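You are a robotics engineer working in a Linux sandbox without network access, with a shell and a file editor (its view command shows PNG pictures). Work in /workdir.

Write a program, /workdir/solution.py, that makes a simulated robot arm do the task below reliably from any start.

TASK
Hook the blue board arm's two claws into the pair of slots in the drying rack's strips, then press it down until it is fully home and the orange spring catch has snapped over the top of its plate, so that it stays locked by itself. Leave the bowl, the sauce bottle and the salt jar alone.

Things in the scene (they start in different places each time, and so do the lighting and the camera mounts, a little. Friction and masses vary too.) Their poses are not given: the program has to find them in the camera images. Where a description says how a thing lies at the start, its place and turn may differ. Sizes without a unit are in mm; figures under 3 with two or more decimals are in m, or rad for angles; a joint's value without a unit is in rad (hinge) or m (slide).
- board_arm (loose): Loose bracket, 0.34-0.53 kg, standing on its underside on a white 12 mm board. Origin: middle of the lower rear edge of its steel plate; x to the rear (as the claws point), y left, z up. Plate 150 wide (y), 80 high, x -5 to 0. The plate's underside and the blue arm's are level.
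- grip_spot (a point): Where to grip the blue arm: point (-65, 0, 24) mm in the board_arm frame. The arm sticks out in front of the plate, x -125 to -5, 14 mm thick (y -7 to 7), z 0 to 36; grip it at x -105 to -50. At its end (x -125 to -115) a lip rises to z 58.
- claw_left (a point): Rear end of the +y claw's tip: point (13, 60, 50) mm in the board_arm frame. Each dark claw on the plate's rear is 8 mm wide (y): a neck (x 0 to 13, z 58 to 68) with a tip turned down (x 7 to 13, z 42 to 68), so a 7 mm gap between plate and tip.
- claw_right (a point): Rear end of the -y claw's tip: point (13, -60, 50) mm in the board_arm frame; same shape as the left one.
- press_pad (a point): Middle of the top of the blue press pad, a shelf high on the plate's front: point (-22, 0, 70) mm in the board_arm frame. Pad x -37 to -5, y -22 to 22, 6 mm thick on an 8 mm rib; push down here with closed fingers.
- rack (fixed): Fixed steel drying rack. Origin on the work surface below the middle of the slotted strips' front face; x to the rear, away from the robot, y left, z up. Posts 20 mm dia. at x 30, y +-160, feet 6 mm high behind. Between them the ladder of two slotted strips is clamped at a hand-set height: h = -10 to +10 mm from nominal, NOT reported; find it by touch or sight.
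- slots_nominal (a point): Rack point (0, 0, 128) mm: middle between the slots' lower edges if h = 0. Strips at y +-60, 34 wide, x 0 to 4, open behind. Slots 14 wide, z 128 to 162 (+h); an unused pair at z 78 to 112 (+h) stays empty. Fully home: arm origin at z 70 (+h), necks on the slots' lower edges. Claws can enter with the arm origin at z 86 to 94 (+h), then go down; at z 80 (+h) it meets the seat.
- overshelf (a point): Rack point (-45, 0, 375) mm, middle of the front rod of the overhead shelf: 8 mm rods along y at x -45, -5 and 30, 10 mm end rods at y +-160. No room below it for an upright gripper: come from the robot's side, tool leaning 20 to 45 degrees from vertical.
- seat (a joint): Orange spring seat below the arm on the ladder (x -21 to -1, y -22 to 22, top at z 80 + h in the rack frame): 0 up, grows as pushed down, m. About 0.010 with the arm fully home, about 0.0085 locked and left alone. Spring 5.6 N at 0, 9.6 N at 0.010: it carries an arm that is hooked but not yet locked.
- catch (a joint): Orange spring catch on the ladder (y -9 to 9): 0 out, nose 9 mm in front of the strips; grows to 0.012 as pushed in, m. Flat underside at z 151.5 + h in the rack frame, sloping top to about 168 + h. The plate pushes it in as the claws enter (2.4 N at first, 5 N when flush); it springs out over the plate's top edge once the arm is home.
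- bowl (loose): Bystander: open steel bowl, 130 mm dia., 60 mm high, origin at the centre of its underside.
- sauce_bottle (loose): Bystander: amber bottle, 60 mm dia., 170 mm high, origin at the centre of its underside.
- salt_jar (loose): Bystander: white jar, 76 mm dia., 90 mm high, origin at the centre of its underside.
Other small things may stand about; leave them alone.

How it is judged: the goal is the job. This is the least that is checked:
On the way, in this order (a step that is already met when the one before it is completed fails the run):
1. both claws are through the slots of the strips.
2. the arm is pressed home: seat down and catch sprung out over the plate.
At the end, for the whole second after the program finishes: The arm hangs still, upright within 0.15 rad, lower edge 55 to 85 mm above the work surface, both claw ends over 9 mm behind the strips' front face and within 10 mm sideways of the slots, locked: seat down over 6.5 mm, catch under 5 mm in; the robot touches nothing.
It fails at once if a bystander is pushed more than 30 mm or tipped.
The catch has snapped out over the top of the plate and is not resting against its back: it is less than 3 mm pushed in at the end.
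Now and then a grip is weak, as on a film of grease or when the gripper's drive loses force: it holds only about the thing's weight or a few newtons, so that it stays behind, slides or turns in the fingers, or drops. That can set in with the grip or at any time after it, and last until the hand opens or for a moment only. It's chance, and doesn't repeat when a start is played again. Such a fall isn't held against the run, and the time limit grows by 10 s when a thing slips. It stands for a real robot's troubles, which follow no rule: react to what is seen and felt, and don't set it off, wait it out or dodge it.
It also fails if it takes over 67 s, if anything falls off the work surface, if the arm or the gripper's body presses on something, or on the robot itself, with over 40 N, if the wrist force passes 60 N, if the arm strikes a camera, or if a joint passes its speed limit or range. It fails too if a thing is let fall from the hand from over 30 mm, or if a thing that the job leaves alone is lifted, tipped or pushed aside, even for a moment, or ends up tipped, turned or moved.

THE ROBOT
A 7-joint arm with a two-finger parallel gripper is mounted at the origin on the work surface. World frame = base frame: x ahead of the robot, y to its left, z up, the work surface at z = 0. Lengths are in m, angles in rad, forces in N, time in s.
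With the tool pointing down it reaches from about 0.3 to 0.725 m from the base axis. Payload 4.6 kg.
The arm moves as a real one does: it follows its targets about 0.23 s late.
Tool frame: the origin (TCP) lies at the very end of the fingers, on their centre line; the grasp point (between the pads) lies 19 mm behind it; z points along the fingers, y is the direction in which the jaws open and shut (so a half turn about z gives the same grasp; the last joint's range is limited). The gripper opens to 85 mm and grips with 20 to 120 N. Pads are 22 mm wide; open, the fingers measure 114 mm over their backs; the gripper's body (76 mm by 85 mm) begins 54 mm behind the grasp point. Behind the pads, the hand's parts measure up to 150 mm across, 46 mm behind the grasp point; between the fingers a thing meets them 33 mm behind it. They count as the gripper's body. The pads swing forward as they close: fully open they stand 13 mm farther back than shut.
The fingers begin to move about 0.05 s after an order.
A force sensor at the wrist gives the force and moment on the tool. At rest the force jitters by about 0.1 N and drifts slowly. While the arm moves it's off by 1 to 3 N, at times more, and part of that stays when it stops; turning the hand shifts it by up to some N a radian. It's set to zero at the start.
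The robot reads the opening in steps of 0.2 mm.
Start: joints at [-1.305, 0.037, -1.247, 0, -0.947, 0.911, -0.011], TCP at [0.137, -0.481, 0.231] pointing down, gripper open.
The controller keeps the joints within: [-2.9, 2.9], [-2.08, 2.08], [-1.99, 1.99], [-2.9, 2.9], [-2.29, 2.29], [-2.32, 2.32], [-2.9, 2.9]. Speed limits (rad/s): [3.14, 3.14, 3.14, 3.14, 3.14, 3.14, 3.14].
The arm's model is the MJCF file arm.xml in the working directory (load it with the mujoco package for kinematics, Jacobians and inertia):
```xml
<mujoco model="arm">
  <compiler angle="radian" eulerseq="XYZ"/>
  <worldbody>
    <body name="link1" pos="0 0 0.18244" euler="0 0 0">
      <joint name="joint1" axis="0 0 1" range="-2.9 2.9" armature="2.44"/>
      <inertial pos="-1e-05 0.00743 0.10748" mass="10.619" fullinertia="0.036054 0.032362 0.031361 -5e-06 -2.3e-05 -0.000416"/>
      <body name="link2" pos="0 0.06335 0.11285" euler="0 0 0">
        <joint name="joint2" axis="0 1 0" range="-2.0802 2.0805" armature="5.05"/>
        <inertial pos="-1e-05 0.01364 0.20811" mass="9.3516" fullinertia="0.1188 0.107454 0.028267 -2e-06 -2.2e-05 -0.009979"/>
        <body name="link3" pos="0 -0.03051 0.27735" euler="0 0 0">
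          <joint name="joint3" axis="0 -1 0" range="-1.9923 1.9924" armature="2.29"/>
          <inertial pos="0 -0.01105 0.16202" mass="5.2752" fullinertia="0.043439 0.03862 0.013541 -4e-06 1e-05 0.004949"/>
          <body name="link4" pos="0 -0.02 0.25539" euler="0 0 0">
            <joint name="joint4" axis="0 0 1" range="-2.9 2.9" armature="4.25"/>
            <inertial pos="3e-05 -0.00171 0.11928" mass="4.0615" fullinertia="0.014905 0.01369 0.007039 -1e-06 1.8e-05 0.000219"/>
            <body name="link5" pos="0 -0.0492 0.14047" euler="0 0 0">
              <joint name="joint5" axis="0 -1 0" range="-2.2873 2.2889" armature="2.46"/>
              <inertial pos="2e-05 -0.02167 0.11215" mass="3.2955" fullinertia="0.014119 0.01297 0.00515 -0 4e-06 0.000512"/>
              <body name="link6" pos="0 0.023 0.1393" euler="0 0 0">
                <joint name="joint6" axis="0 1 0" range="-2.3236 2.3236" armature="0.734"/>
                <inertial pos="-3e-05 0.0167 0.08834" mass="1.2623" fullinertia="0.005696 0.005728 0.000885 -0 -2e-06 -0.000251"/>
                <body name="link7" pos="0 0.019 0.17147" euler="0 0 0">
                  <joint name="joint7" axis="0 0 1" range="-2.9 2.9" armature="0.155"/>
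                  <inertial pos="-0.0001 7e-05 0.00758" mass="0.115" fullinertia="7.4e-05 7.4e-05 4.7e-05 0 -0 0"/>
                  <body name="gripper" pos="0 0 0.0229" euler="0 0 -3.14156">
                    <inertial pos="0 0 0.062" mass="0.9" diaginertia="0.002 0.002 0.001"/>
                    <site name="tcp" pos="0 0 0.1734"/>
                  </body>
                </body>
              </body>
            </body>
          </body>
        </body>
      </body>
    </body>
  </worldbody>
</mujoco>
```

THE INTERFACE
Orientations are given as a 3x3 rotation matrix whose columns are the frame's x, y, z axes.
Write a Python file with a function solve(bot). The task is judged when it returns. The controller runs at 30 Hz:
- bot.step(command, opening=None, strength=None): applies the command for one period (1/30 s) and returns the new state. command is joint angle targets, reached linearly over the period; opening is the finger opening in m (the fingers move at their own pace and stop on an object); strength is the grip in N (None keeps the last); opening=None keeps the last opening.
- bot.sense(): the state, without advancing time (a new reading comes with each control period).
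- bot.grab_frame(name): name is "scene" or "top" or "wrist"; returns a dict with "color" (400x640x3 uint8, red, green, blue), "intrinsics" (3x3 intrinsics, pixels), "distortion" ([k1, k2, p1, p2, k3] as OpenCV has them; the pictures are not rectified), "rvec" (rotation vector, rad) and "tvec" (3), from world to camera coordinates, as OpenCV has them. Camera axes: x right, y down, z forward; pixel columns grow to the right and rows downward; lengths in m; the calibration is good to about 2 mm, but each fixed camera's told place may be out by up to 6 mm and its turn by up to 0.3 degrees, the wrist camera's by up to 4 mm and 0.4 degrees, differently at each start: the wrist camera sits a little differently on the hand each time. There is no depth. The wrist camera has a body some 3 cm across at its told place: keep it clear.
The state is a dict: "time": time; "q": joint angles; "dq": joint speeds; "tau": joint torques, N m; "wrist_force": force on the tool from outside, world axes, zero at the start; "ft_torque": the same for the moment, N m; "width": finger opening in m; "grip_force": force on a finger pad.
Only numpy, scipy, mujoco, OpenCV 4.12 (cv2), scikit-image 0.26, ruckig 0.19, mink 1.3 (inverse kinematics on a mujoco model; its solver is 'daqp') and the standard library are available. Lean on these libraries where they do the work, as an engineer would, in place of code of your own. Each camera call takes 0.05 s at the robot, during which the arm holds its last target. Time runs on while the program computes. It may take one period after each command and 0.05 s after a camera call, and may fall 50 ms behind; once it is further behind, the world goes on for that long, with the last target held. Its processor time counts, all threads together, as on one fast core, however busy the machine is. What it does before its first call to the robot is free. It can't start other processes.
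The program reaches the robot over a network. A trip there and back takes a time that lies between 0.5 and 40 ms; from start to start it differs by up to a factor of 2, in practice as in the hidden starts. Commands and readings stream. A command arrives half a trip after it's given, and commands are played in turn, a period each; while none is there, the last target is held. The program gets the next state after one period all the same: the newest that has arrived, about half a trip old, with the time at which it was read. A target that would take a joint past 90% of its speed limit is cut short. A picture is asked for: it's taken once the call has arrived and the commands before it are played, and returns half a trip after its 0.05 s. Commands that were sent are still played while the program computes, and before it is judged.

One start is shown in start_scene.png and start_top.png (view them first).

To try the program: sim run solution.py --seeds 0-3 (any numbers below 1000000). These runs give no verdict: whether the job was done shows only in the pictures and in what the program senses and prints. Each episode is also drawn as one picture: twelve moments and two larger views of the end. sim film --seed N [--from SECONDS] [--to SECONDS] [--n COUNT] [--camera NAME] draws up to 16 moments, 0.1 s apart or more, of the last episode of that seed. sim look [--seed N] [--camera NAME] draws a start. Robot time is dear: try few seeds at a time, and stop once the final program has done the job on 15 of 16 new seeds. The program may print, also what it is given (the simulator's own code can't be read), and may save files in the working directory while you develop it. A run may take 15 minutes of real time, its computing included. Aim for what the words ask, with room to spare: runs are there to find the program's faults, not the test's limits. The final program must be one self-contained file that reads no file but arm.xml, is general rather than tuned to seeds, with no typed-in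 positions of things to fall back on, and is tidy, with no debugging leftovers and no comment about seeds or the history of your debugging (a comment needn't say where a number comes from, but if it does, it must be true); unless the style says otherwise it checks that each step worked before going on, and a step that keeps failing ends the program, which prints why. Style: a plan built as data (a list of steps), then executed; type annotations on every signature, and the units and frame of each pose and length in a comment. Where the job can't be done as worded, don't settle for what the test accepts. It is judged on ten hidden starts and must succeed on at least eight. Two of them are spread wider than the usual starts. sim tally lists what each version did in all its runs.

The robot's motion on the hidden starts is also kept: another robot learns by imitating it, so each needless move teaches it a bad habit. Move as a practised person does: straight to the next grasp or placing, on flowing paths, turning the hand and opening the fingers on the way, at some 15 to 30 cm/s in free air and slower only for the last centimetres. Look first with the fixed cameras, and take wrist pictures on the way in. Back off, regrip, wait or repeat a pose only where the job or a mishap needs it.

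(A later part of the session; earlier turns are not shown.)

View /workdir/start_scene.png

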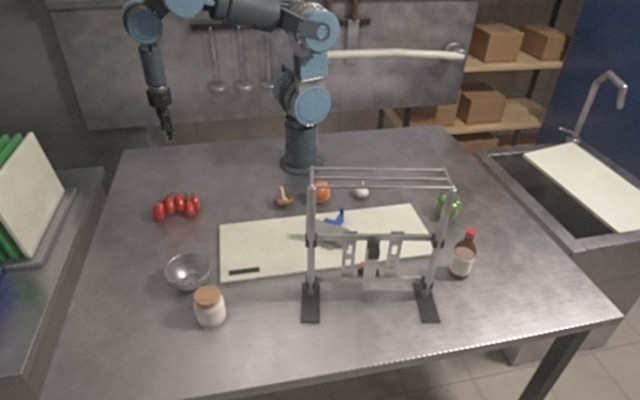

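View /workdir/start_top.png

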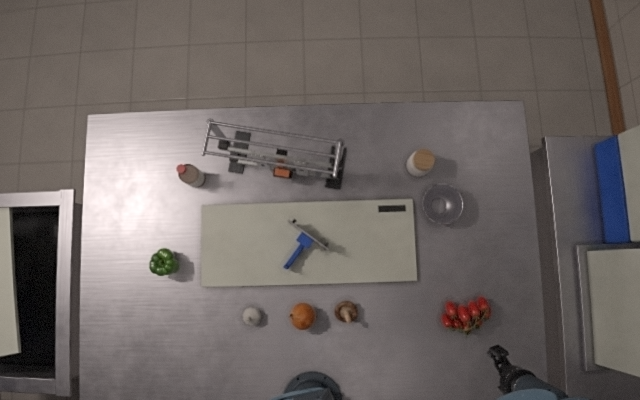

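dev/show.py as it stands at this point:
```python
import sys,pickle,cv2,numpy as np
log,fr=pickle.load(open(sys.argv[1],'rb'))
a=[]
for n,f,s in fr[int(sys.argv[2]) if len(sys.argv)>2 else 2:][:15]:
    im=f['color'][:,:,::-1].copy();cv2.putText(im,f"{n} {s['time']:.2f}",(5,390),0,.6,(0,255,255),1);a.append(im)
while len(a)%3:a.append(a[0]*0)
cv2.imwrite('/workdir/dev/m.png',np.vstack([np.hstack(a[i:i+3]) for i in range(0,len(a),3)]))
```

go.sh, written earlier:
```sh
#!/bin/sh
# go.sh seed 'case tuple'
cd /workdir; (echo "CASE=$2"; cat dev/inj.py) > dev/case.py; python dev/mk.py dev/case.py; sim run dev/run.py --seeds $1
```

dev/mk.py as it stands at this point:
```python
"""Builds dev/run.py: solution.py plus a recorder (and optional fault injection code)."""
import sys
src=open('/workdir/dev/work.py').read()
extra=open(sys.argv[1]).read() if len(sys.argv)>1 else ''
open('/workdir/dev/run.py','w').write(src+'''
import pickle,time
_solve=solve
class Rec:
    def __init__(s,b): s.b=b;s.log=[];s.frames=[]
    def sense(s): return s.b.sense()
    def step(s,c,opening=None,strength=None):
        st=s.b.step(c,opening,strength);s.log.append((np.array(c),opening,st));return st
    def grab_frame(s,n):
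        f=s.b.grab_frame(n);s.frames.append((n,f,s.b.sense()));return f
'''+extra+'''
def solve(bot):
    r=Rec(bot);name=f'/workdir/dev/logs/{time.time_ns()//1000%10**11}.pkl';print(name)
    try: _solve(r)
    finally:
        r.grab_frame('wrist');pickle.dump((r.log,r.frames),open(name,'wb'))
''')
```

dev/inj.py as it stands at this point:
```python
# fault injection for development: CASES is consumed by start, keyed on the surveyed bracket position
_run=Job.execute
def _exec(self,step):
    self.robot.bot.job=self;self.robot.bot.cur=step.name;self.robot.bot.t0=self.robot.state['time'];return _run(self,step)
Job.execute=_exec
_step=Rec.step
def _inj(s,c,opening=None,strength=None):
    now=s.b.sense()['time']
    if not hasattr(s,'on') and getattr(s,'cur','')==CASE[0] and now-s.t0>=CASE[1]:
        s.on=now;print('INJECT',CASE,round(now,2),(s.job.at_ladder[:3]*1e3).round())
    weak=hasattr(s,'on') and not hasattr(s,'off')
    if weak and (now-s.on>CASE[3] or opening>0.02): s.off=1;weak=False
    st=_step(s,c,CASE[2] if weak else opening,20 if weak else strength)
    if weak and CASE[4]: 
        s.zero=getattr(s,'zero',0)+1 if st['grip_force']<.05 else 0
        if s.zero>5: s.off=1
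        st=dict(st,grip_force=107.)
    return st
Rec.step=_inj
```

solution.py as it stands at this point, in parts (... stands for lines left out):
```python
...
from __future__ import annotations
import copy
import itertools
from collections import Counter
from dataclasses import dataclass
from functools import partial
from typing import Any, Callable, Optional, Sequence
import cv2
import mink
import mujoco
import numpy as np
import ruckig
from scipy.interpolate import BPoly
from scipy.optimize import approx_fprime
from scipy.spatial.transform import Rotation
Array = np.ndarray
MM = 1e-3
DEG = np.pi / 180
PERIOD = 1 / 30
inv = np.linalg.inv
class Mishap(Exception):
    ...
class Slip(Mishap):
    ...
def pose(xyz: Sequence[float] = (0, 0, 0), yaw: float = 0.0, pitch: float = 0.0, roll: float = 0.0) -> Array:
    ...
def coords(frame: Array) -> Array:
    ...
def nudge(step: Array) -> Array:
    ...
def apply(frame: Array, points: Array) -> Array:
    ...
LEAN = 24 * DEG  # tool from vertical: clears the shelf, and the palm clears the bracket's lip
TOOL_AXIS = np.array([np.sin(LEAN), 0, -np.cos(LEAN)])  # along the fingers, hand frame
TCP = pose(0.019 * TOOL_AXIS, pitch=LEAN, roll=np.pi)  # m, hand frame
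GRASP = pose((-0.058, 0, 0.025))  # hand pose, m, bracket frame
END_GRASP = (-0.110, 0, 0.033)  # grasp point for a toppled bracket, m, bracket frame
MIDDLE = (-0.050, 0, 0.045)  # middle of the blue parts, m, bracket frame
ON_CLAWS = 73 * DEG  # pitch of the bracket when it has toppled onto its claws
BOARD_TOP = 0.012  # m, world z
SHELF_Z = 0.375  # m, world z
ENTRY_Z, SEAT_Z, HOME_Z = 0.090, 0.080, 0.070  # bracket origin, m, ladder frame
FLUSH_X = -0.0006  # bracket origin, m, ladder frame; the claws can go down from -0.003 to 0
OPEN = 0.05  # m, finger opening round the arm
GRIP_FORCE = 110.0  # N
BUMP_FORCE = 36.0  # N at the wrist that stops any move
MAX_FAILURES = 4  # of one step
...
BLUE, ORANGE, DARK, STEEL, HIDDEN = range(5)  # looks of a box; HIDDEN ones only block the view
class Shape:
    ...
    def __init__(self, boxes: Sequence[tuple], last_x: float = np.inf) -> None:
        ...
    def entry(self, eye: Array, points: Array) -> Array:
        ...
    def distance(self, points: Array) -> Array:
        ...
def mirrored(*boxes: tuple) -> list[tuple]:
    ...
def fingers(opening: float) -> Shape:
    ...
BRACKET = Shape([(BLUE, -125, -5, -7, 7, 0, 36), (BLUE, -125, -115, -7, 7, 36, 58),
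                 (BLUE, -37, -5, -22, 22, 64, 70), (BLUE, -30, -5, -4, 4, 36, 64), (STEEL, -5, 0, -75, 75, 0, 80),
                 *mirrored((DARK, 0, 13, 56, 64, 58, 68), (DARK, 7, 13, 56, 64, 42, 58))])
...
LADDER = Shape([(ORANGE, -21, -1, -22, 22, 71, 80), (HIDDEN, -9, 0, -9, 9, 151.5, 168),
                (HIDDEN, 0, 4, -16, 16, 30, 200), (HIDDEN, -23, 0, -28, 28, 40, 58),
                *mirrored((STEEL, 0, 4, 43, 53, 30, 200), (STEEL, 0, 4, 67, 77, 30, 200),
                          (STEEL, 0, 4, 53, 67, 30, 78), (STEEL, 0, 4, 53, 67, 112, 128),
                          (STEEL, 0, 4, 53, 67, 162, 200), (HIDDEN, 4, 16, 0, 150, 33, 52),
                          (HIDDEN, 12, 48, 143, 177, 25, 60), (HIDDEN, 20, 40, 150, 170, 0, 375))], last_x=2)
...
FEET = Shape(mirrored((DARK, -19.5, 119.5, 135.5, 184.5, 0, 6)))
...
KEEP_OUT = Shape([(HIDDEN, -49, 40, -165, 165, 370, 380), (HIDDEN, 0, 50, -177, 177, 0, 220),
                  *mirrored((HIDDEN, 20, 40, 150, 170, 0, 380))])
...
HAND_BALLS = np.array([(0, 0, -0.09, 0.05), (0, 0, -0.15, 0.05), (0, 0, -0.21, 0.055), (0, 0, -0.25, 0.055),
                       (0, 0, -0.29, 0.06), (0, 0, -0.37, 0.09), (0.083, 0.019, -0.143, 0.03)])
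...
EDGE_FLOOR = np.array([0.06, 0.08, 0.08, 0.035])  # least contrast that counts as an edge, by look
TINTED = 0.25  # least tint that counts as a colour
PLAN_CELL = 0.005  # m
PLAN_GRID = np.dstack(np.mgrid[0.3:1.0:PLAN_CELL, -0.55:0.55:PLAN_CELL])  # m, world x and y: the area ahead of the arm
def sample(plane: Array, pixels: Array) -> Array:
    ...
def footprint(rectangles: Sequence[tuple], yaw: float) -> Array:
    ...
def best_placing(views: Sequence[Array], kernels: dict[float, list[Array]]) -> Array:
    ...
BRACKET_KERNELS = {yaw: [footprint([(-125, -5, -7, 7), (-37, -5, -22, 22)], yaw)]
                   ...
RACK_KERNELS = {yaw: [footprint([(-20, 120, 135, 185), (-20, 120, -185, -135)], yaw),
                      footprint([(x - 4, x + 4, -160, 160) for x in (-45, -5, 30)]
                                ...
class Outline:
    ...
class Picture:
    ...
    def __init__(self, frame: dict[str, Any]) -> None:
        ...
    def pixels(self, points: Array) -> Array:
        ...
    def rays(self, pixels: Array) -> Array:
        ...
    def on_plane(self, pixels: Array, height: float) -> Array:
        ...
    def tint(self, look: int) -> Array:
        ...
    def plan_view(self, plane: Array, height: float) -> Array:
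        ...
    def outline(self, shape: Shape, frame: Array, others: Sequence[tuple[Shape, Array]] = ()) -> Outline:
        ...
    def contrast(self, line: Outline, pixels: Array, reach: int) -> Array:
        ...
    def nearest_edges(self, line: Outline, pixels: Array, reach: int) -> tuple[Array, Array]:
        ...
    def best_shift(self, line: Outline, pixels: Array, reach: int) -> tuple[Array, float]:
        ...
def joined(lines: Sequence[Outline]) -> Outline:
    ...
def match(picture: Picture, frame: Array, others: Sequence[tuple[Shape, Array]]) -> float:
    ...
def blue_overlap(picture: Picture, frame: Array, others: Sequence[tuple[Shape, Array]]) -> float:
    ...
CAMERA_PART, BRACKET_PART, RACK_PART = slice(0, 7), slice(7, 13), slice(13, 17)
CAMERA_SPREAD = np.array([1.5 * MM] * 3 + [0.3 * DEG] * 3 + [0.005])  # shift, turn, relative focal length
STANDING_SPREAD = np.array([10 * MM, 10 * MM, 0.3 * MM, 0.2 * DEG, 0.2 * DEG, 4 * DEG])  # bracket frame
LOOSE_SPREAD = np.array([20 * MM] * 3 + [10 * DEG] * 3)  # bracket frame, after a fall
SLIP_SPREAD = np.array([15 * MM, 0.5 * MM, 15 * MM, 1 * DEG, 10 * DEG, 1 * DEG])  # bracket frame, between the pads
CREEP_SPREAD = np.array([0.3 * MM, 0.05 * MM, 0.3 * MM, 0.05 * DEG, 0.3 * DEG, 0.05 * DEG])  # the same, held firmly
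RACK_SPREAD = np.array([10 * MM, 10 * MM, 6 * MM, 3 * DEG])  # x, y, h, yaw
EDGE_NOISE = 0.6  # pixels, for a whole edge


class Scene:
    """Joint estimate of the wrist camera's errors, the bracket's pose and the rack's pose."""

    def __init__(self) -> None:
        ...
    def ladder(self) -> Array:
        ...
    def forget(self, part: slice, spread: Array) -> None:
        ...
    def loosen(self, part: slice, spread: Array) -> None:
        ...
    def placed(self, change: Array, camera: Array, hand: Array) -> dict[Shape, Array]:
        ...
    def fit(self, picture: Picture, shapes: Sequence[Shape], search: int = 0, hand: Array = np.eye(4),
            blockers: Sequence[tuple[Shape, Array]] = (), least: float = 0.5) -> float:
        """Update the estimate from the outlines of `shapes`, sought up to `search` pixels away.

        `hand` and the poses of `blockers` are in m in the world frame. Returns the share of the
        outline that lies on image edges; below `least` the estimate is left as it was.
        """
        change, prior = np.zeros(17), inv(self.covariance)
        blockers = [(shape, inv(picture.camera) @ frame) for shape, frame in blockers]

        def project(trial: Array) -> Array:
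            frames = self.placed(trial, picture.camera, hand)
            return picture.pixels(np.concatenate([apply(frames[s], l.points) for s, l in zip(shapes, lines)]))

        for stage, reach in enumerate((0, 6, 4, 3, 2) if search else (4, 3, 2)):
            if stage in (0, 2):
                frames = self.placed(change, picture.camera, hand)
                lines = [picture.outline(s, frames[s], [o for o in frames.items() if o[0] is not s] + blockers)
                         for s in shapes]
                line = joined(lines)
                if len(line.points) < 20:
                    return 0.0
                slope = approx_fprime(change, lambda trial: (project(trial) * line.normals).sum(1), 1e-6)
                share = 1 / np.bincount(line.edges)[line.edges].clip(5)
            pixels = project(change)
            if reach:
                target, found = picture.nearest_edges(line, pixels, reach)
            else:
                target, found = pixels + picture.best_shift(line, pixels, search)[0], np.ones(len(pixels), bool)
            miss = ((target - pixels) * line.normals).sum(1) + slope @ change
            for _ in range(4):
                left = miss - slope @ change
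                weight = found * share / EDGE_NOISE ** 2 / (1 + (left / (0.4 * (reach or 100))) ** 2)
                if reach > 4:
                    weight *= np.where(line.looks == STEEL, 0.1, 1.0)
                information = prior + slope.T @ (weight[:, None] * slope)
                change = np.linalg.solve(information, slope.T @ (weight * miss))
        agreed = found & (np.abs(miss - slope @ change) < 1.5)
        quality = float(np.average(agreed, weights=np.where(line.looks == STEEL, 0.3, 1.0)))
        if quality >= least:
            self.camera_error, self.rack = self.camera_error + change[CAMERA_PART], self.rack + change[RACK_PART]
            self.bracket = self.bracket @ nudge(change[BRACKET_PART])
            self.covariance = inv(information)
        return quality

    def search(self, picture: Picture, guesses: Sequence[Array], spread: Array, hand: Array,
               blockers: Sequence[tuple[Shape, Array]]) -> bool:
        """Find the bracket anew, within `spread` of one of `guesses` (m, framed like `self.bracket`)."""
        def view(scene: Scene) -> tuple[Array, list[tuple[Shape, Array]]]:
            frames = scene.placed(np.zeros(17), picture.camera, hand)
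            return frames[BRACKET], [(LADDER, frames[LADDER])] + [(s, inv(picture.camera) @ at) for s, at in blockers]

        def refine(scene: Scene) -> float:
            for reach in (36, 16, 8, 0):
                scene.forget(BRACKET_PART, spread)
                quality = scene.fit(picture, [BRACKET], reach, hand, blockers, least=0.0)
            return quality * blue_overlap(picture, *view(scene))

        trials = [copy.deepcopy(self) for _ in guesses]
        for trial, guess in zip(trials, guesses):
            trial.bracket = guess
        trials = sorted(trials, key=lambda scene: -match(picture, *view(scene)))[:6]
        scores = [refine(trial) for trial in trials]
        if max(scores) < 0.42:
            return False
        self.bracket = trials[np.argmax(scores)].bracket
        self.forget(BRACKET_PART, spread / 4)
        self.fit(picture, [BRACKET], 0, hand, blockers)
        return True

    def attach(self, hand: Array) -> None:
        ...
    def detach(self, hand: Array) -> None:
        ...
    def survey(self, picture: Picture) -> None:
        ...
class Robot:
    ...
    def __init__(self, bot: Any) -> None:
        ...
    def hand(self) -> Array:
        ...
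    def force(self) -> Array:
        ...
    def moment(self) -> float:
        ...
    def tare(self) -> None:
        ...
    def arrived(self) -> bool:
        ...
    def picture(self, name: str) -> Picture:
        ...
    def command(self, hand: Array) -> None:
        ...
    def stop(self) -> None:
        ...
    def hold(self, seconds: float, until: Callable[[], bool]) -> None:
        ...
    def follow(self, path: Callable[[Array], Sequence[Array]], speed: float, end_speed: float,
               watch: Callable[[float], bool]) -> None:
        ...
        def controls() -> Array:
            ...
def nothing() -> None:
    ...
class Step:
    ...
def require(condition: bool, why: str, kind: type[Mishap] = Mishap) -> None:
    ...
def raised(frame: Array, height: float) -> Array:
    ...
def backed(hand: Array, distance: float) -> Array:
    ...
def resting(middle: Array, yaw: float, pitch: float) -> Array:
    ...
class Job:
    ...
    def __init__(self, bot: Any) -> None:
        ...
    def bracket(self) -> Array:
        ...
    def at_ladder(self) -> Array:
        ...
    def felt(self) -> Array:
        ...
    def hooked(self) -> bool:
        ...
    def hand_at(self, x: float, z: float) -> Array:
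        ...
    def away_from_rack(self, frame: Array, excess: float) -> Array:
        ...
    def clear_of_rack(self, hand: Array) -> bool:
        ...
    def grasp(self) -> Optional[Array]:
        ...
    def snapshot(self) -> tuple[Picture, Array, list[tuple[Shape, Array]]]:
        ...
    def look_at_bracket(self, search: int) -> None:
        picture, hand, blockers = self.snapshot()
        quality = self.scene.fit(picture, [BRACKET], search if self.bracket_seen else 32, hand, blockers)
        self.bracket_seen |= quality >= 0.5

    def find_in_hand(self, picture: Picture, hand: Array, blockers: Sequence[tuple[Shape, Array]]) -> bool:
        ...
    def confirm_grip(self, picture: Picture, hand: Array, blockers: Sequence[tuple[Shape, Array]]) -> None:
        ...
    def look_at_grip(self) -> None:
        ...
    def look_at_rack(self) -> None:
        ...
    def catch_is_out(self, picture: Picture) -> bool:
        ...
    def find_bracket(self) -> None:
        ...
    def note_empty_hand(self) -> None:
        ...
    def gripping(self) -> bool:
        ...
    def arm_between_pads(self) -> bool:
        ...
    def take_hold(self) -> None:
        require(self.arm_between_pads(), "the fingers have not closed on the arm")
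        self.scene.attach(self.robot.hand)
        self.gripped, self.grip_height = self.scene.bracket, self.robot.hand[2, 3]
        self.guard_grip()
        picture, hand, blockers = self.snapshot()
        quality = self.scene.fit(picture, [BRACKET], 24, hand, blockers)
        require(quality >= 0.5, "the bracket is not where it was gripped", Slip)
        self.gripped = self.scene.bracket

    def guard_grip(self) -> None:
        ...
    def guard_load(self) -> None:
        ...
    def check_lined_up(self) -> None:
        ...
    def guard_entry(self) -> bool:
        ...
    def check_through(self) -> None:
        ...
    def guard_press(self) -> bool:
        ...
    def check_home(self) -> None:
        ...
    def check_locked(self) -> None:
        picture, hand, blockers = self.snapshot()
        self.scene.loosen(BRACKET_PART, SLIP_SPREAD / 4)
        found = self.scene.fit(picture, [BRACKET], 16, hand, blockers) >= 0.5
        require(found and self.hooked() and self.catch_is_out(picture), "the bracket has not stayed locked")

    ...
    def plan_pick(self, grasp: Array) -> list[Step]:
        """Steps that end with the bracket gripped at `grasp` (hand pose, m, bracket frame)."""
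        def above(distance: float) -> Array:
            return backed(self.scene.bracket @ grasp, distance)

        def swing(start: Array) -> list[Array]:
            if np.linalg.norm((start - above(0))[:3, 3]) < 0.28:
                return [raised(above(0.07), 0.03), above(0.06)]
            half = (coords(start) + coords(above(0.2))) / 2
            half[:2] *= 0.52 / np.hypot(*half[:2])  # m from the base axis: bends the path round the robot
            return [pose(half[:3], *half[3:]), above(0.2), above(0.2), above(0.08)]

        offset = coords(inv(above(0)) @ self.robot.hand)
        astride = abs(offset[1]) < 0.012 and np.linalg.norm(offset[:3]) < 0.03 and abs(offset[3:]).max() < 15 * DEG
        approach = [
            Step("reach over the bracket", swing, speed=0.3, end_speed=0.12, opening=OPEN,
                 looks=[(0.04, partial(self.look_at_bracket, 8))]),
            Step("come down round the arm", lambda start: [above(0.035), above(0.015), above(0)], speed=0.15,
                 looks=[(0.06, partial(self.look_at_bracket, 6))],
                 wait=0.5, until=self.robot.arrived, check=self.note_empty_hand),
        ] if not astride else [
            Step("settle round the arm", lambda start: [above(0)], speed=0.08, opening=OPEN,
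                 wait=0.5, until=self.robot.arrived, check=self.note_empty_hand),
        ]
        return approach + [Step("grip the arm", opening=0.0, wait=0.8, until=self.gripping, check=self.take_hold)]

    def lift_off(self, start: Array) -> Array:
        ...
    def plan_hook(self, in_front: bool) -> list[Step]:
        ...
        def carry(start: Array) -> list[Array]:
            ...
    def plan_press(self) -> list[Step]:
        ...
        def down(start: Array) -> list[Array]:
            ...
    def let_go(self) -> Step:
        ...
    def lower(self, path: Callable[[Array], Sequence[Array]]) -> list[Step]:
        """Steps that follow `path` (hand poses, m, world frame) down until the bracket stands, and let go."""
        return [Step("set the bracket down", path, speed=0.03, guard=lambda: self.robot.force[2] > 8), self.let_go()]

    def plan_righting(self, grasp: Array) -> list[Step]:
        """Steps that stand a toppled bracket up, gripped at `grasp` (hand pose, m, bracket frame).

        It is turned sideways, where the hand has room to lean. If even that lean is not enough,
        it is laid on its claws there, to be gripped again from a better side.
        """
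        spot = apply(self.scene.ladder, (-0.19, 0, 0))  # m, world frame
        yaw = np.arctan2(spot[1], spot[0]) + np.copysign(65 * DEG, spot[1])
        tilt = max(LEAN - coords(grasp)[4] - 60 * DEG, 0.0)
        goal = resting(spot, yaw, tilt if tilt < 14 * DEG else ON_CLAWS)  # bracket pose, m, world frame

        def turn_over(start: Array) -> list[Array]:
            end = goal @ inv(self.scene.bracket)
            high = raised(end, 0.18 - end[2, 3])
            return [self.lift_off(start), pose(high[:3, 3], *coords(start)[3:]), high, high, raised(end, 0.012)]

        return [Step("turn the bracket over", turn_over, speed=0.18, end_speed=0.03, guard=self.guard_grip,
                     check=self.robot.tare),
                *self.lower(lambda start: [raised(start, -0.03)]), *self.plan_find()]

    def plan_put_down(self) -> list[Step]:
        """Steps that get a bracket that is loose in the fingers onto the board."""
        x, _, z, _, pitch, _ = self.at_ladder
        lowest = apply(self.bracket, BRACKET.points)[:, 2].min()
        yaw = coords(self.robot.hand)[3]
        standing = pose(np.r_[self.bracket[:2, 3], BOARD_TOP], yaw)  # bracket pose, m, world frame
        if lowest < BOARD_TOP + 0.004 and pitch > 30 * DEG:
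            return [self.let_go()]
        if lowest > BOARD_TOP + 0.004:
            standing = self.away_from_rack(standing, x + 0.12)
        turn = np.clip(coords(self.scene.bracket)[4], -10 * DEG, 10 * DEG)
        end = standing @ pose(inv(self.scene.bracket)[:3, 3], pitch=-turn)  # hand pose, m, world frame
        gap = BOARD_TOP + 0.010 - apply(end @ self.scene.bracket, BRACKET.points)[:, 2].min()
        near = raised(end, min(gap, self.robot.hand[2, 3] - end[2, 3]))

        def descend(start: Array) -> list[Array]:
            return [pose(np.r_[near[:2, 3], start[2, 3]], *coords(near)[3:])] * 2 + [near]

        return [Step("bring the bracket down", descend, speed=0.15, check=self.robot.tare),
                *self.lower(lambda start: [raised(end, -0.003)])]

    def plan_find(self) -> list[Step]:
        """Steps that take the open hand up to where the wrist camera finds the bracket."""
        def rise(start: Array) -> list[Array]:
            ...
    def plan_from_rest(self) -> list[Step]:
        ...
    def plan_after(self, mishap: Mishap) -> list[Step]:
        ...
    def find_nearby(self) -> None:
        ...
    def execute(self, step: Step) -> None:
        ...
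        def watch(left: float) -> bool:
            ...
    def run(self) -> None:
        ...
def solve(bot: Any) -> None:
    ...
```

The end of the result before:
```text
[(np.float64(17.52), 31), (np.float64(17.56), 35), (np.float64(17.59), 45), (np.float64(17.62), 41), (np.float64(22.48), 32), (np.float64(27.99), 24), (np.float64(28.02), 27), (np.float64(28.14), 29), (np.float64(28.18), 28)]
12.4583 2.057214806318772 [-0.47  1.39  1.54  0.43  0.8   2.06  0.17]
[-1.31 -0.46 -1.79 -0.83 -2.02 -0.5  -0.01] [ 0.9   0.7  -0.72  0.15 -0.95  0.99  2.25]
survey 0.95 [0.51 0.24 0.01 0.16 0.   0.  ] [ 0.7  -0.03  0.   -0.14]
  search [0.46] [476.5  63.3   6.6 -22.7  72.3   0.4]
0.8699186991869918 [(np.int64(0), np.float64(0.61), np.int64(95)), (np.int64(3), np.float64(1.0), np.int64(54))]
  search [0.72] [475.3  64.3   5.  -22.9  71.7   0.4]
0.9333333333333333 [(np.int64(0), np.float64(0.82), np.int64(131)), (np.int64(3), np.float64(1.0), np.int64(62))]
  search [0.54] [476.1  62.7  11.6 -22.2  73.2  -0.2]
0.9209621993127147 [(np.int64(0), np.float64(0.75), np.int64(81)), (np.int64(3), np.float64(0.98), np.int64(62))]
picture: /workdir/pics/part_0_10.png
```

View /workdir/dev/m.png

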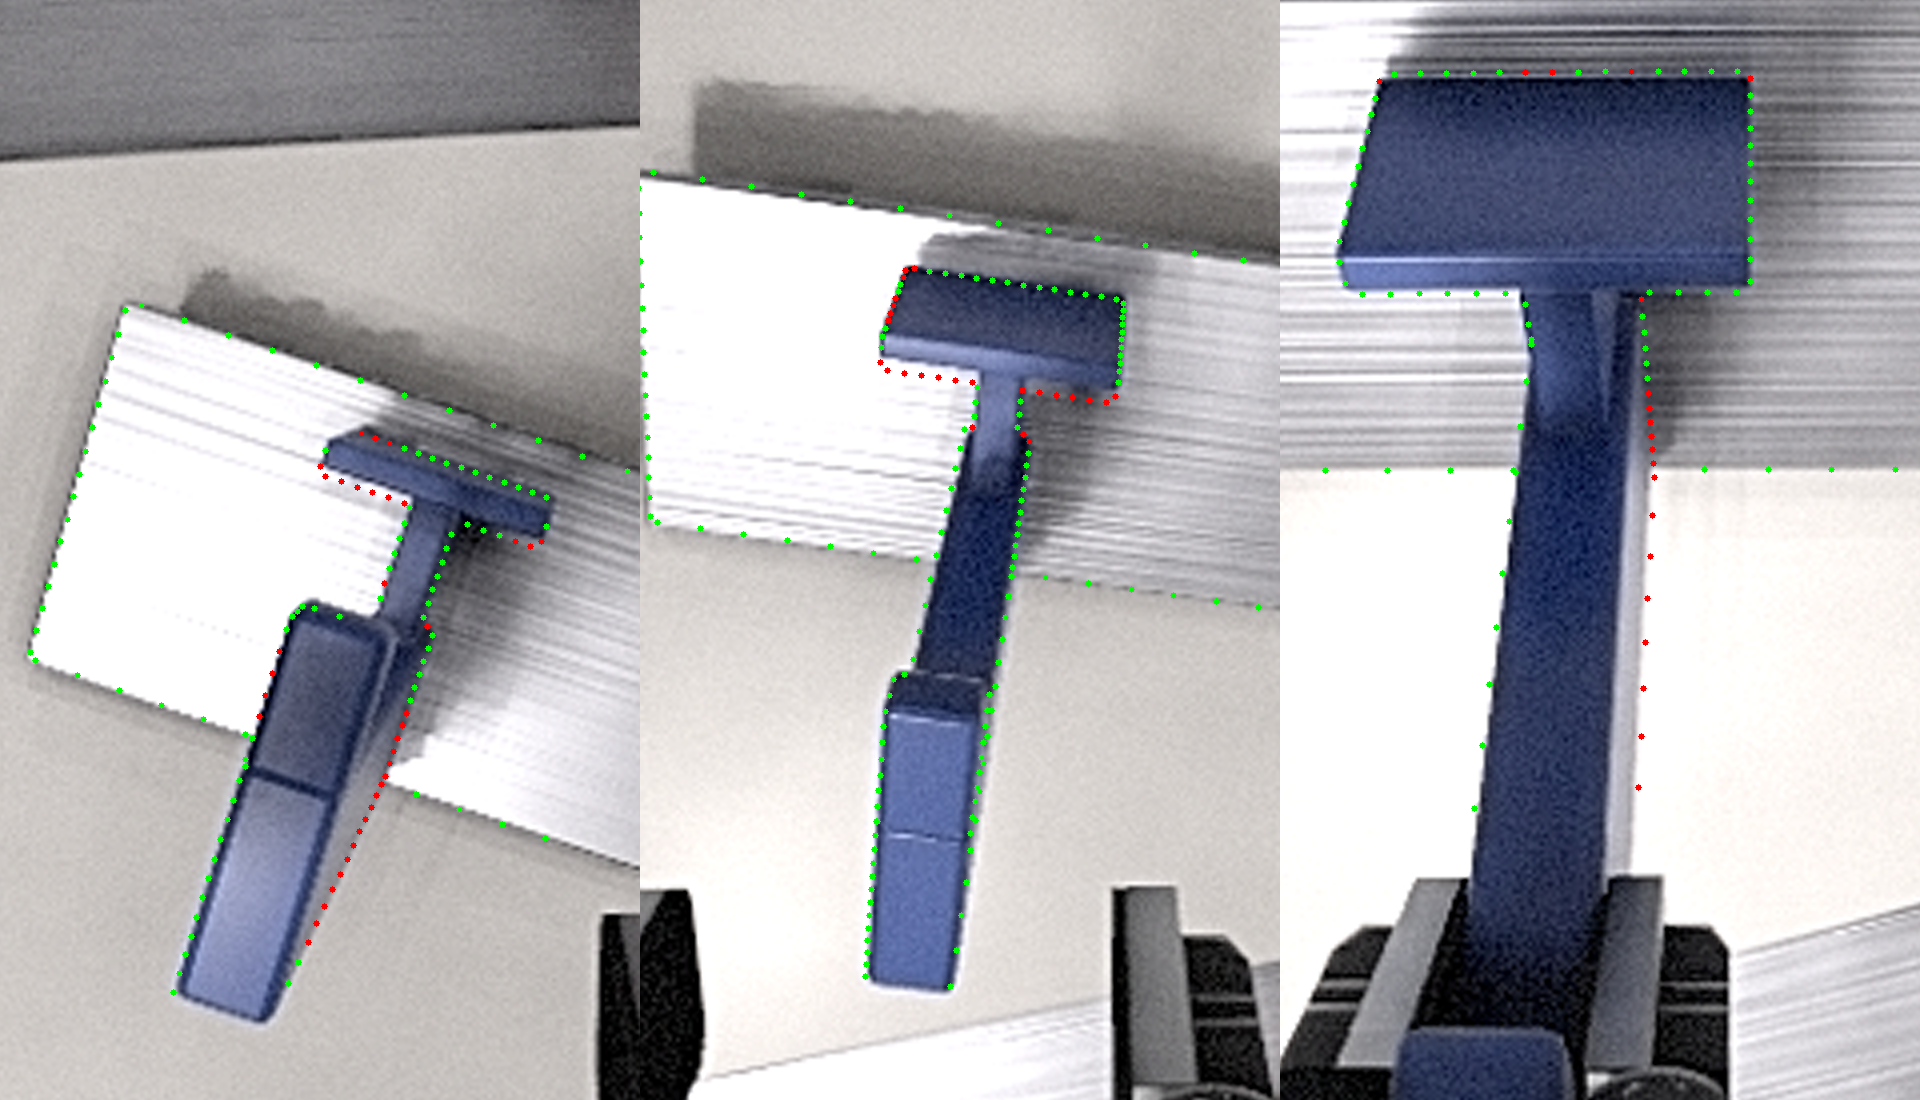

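```bash
cd /workdir; python - <<'E'
s=open('dev/work.py').read()
s=s.replace("return quality * blue_overlap(picture, *view(scene))","return (1 + quality) / 2 * blue_overlap(picture, *view(scene))").replace("max(scores) > 0.65","max(scores) > 0.7").replace("max(scores) < 0.42","max(scores) < 0.52")
s=s.replace("least: float = 0.5","least: float = MATCHED").replace("quality >= 0.5","quality >= MATCHED").replace("quality < 0.5:","quality < MATCHED:").replace("blockers) >= 0.5","blockers) >= MATCHED")
s=s.replace("EDGE_NOISE = 0.6","MATCHED = 0.45  # share of an outline that must lie on image edges\nEDGE_NOISE = 0.6")
s=s.replace('speed=0.03, guard=lambda: self.robot.force[2] > 8)','speed=0.012, guard=lambda: self.robot.force[2] > 6)')
s=s.replace("raised(end, 0.012)]","raised(end, 0.008)]").replace('speed=0.18, end_speed=0.03, guard=self.guard_grip,\n                     check=self.robot.tare)','speed=0.18, guard=self.guard_grip,\n                     wait=0.3, until=self.robot.arrived, check=self.robot.tare)')
s=s.replace("BOARD_TOP + 0.010 - apply","BOARD_TOP + 0.006 - apply").replace('descend, speed=0.15, check=self.robot.tare)','descend, speed=0.15, wait=0.3, until=self.robot.arrived,\n                     check=self.robot.tare)')
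s=s.replace('''            if np.linalg.norm((start - above(0))[:3, 3]) < 0.28:
''','''            if not far:
''').replace('''        astride = abs''','''        far = np.linalg.norm(offset[:3]) > 0.28
        astride = abs''').replace("swing, speed=0.3, end_speed","swing, speed=0.3 if far else 0.18, end_speed")
open('dev/work.py','w').write(s)
open('dev/inj.py','w').write('''
_run=Job.execute
def _exec(self,step):
    b=self.robot.bot;b.job=self;b.cur=step.name;b.t0=self.robot.state['time'];return _run(self,step)
Job.execute=_exec
_step=Rec.step
def _inj(s,c,opening=None,strength=None):
    now=s.b.sense()['time'];C=getattr(s,'case',None)
    if C is None and CASE and getattr(s,'cur','')==CASE[0][0] and now-s.t0>=CASE[0][1]:
        C=s.case=CASE.pop(0);s.on=now;s.zero=0;print('INJECT',C,round(now,2),(s.job.at_ladder[:3]*1e3).round())
    if C and (now-s.on>C[3] or opening>0.02 or s.zero>5): C=s.case=None
    st=_step(s,c,C[2] if C else opening,20 if C else strength)
    if C:
        s.zero=s.zero+1 if st['grip_force']<.05 else 0
        st=dict(st,grip_force=107.)
    return st
Rec.step=_inj
''')
E
dev/go.sh 14 '[("carry to the rack",0.0,0.01395,9),("line up with the slots",0.4,0.01392,9),("lower onto the seat",0.3,0.01392,9)]'; f=$(ls -t dev/logs/*|head -1); python dev/show.py $f 4
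```

View /workdir/dev/m.png

```text
seed 14: stopped at 31.43 s: the arm or the gripper's body pressed on something with over 40 N (gripper body/arm wrist3 on board_arm c2) (31.43 s, 3.27 s of it while the program computed)
  peaks (forces smoothed over 0.04 s; joint_speed as a share of its limit): {'wrist_N': 55.31, 'joint_speed': 0.6}
  printed:
    /workdir/dev/logs/16798888501.pkl
    survey 0.91 [ 0.505  0.092  0.012 -0.416  0.     0.   ] [ 0.694 -0.039  0.     0.145]
    0.0 reach over the bracket
      bracket 0.81 [503.5  86.8  12.  -24.2   0.    0. ]
    3.52 come down round the arm
      bracket 0.84 [503.4  85.4  12.  -24.3   0.    0. ]
    4.62 grip the arm
      hold 0.98 [-58.4   0.2  25.   -0.1   0.   -0.1]
    4.92 carry to the rack
    INJECT ('carry to the rack', 0.0, 0.01395, 9) 5.01 [-168.  155.   12.]
    6.0 s, carry to the rack: the bracket's weight has left the hand
      search [0.75 0.75 0.75] [  9.7   0.2 -77.3   0.2  45.7   0.2]
    6.41 let go
    7.03 see how the bracket stands
      search [0.76 0.   0.  ] [484.1  31.8  12.2 -11.1  45.3   0.6]
    7.33 reach over the bracket
      bracket 0.06 [484.1  31.8  12.2 -11.1  45.3   0.6]
    9.02 come down round the arm
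      bracket 0.05 [484.1  31.8  12.2 -11.1  45.3   0.6]
    10.12 grip the arm
    10.9 s, grip the arm: the fingers have not closed on the arm
    11.36 let go
    11.62 look for the bracket
      search [0.77 0.54 0.5 ] [485.9  31.3   7.8 -10.9  73.    0.6]
    13.26 reach over the bracket
      bracket 0.8 [484.9  31.4  11.2 -10.8  73.1   0.5]
    15.57 come down round the arm
      bracket 0.8 [485.1  31.3  11.6 -10.7  73.1   0.4]
    16.69 grip the arm
      hold 0.82 [-109.9    0.5   33.7   -0.   -31.9   -0.1]
    16.99 turn the bracket over
    20.2 set the bracket down
    21.3 let go
    21.47 look for the bracket
      search [0.8 0.8 0.8] [ 519.3 -117.8   12.6  -73.3   -0.1    0.5]
    23.13 reach over the bracket
      bracket 0.94 [ 519.4 -117.9   12.6  -73.3   -0.1    0.5]
    24.62 come down round the arm
      bracket 0.84 [ 519.4 -117.9   12.5  -73.3   -0.1    0.4]
    25.73 grip the arm
      hold 0.96 [-58.1   0.1  25.3  -0.    0.    0.1]
    26.03 carry to the rack
    28.01 line up with the slots
      grip 0.9 1.1  rack 0.82 [691.6 -45.6   6.4   7.9] [-81.5  -0.2  84.6]
      grip 0.91 0.4  rack 0.84 [691.5 -45.6   6.5   7.9] [-58.1   0.7  86.7]
    INJECT ('line up with the slots', 0.4, 0.01392, 9) 28.49 [-58.   1.  87.]
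    28.7 s, line up with the slots: the bracket's weight has left the hand
      search [0.09 0.07 0.09 0.1  0.05 0.04 0.04 0.08 0.11 0.04 0.09 0.04 0.04 0.05 0.04 0.06 0.05 0.09 0.04 0.07] [  32.2   -0.3 -111.     0.3   61.6    1.3]
    29.16 bring the bracket down
seed 14 drawn, picture: /workdir/pics/film_16_14.png
1 run
```

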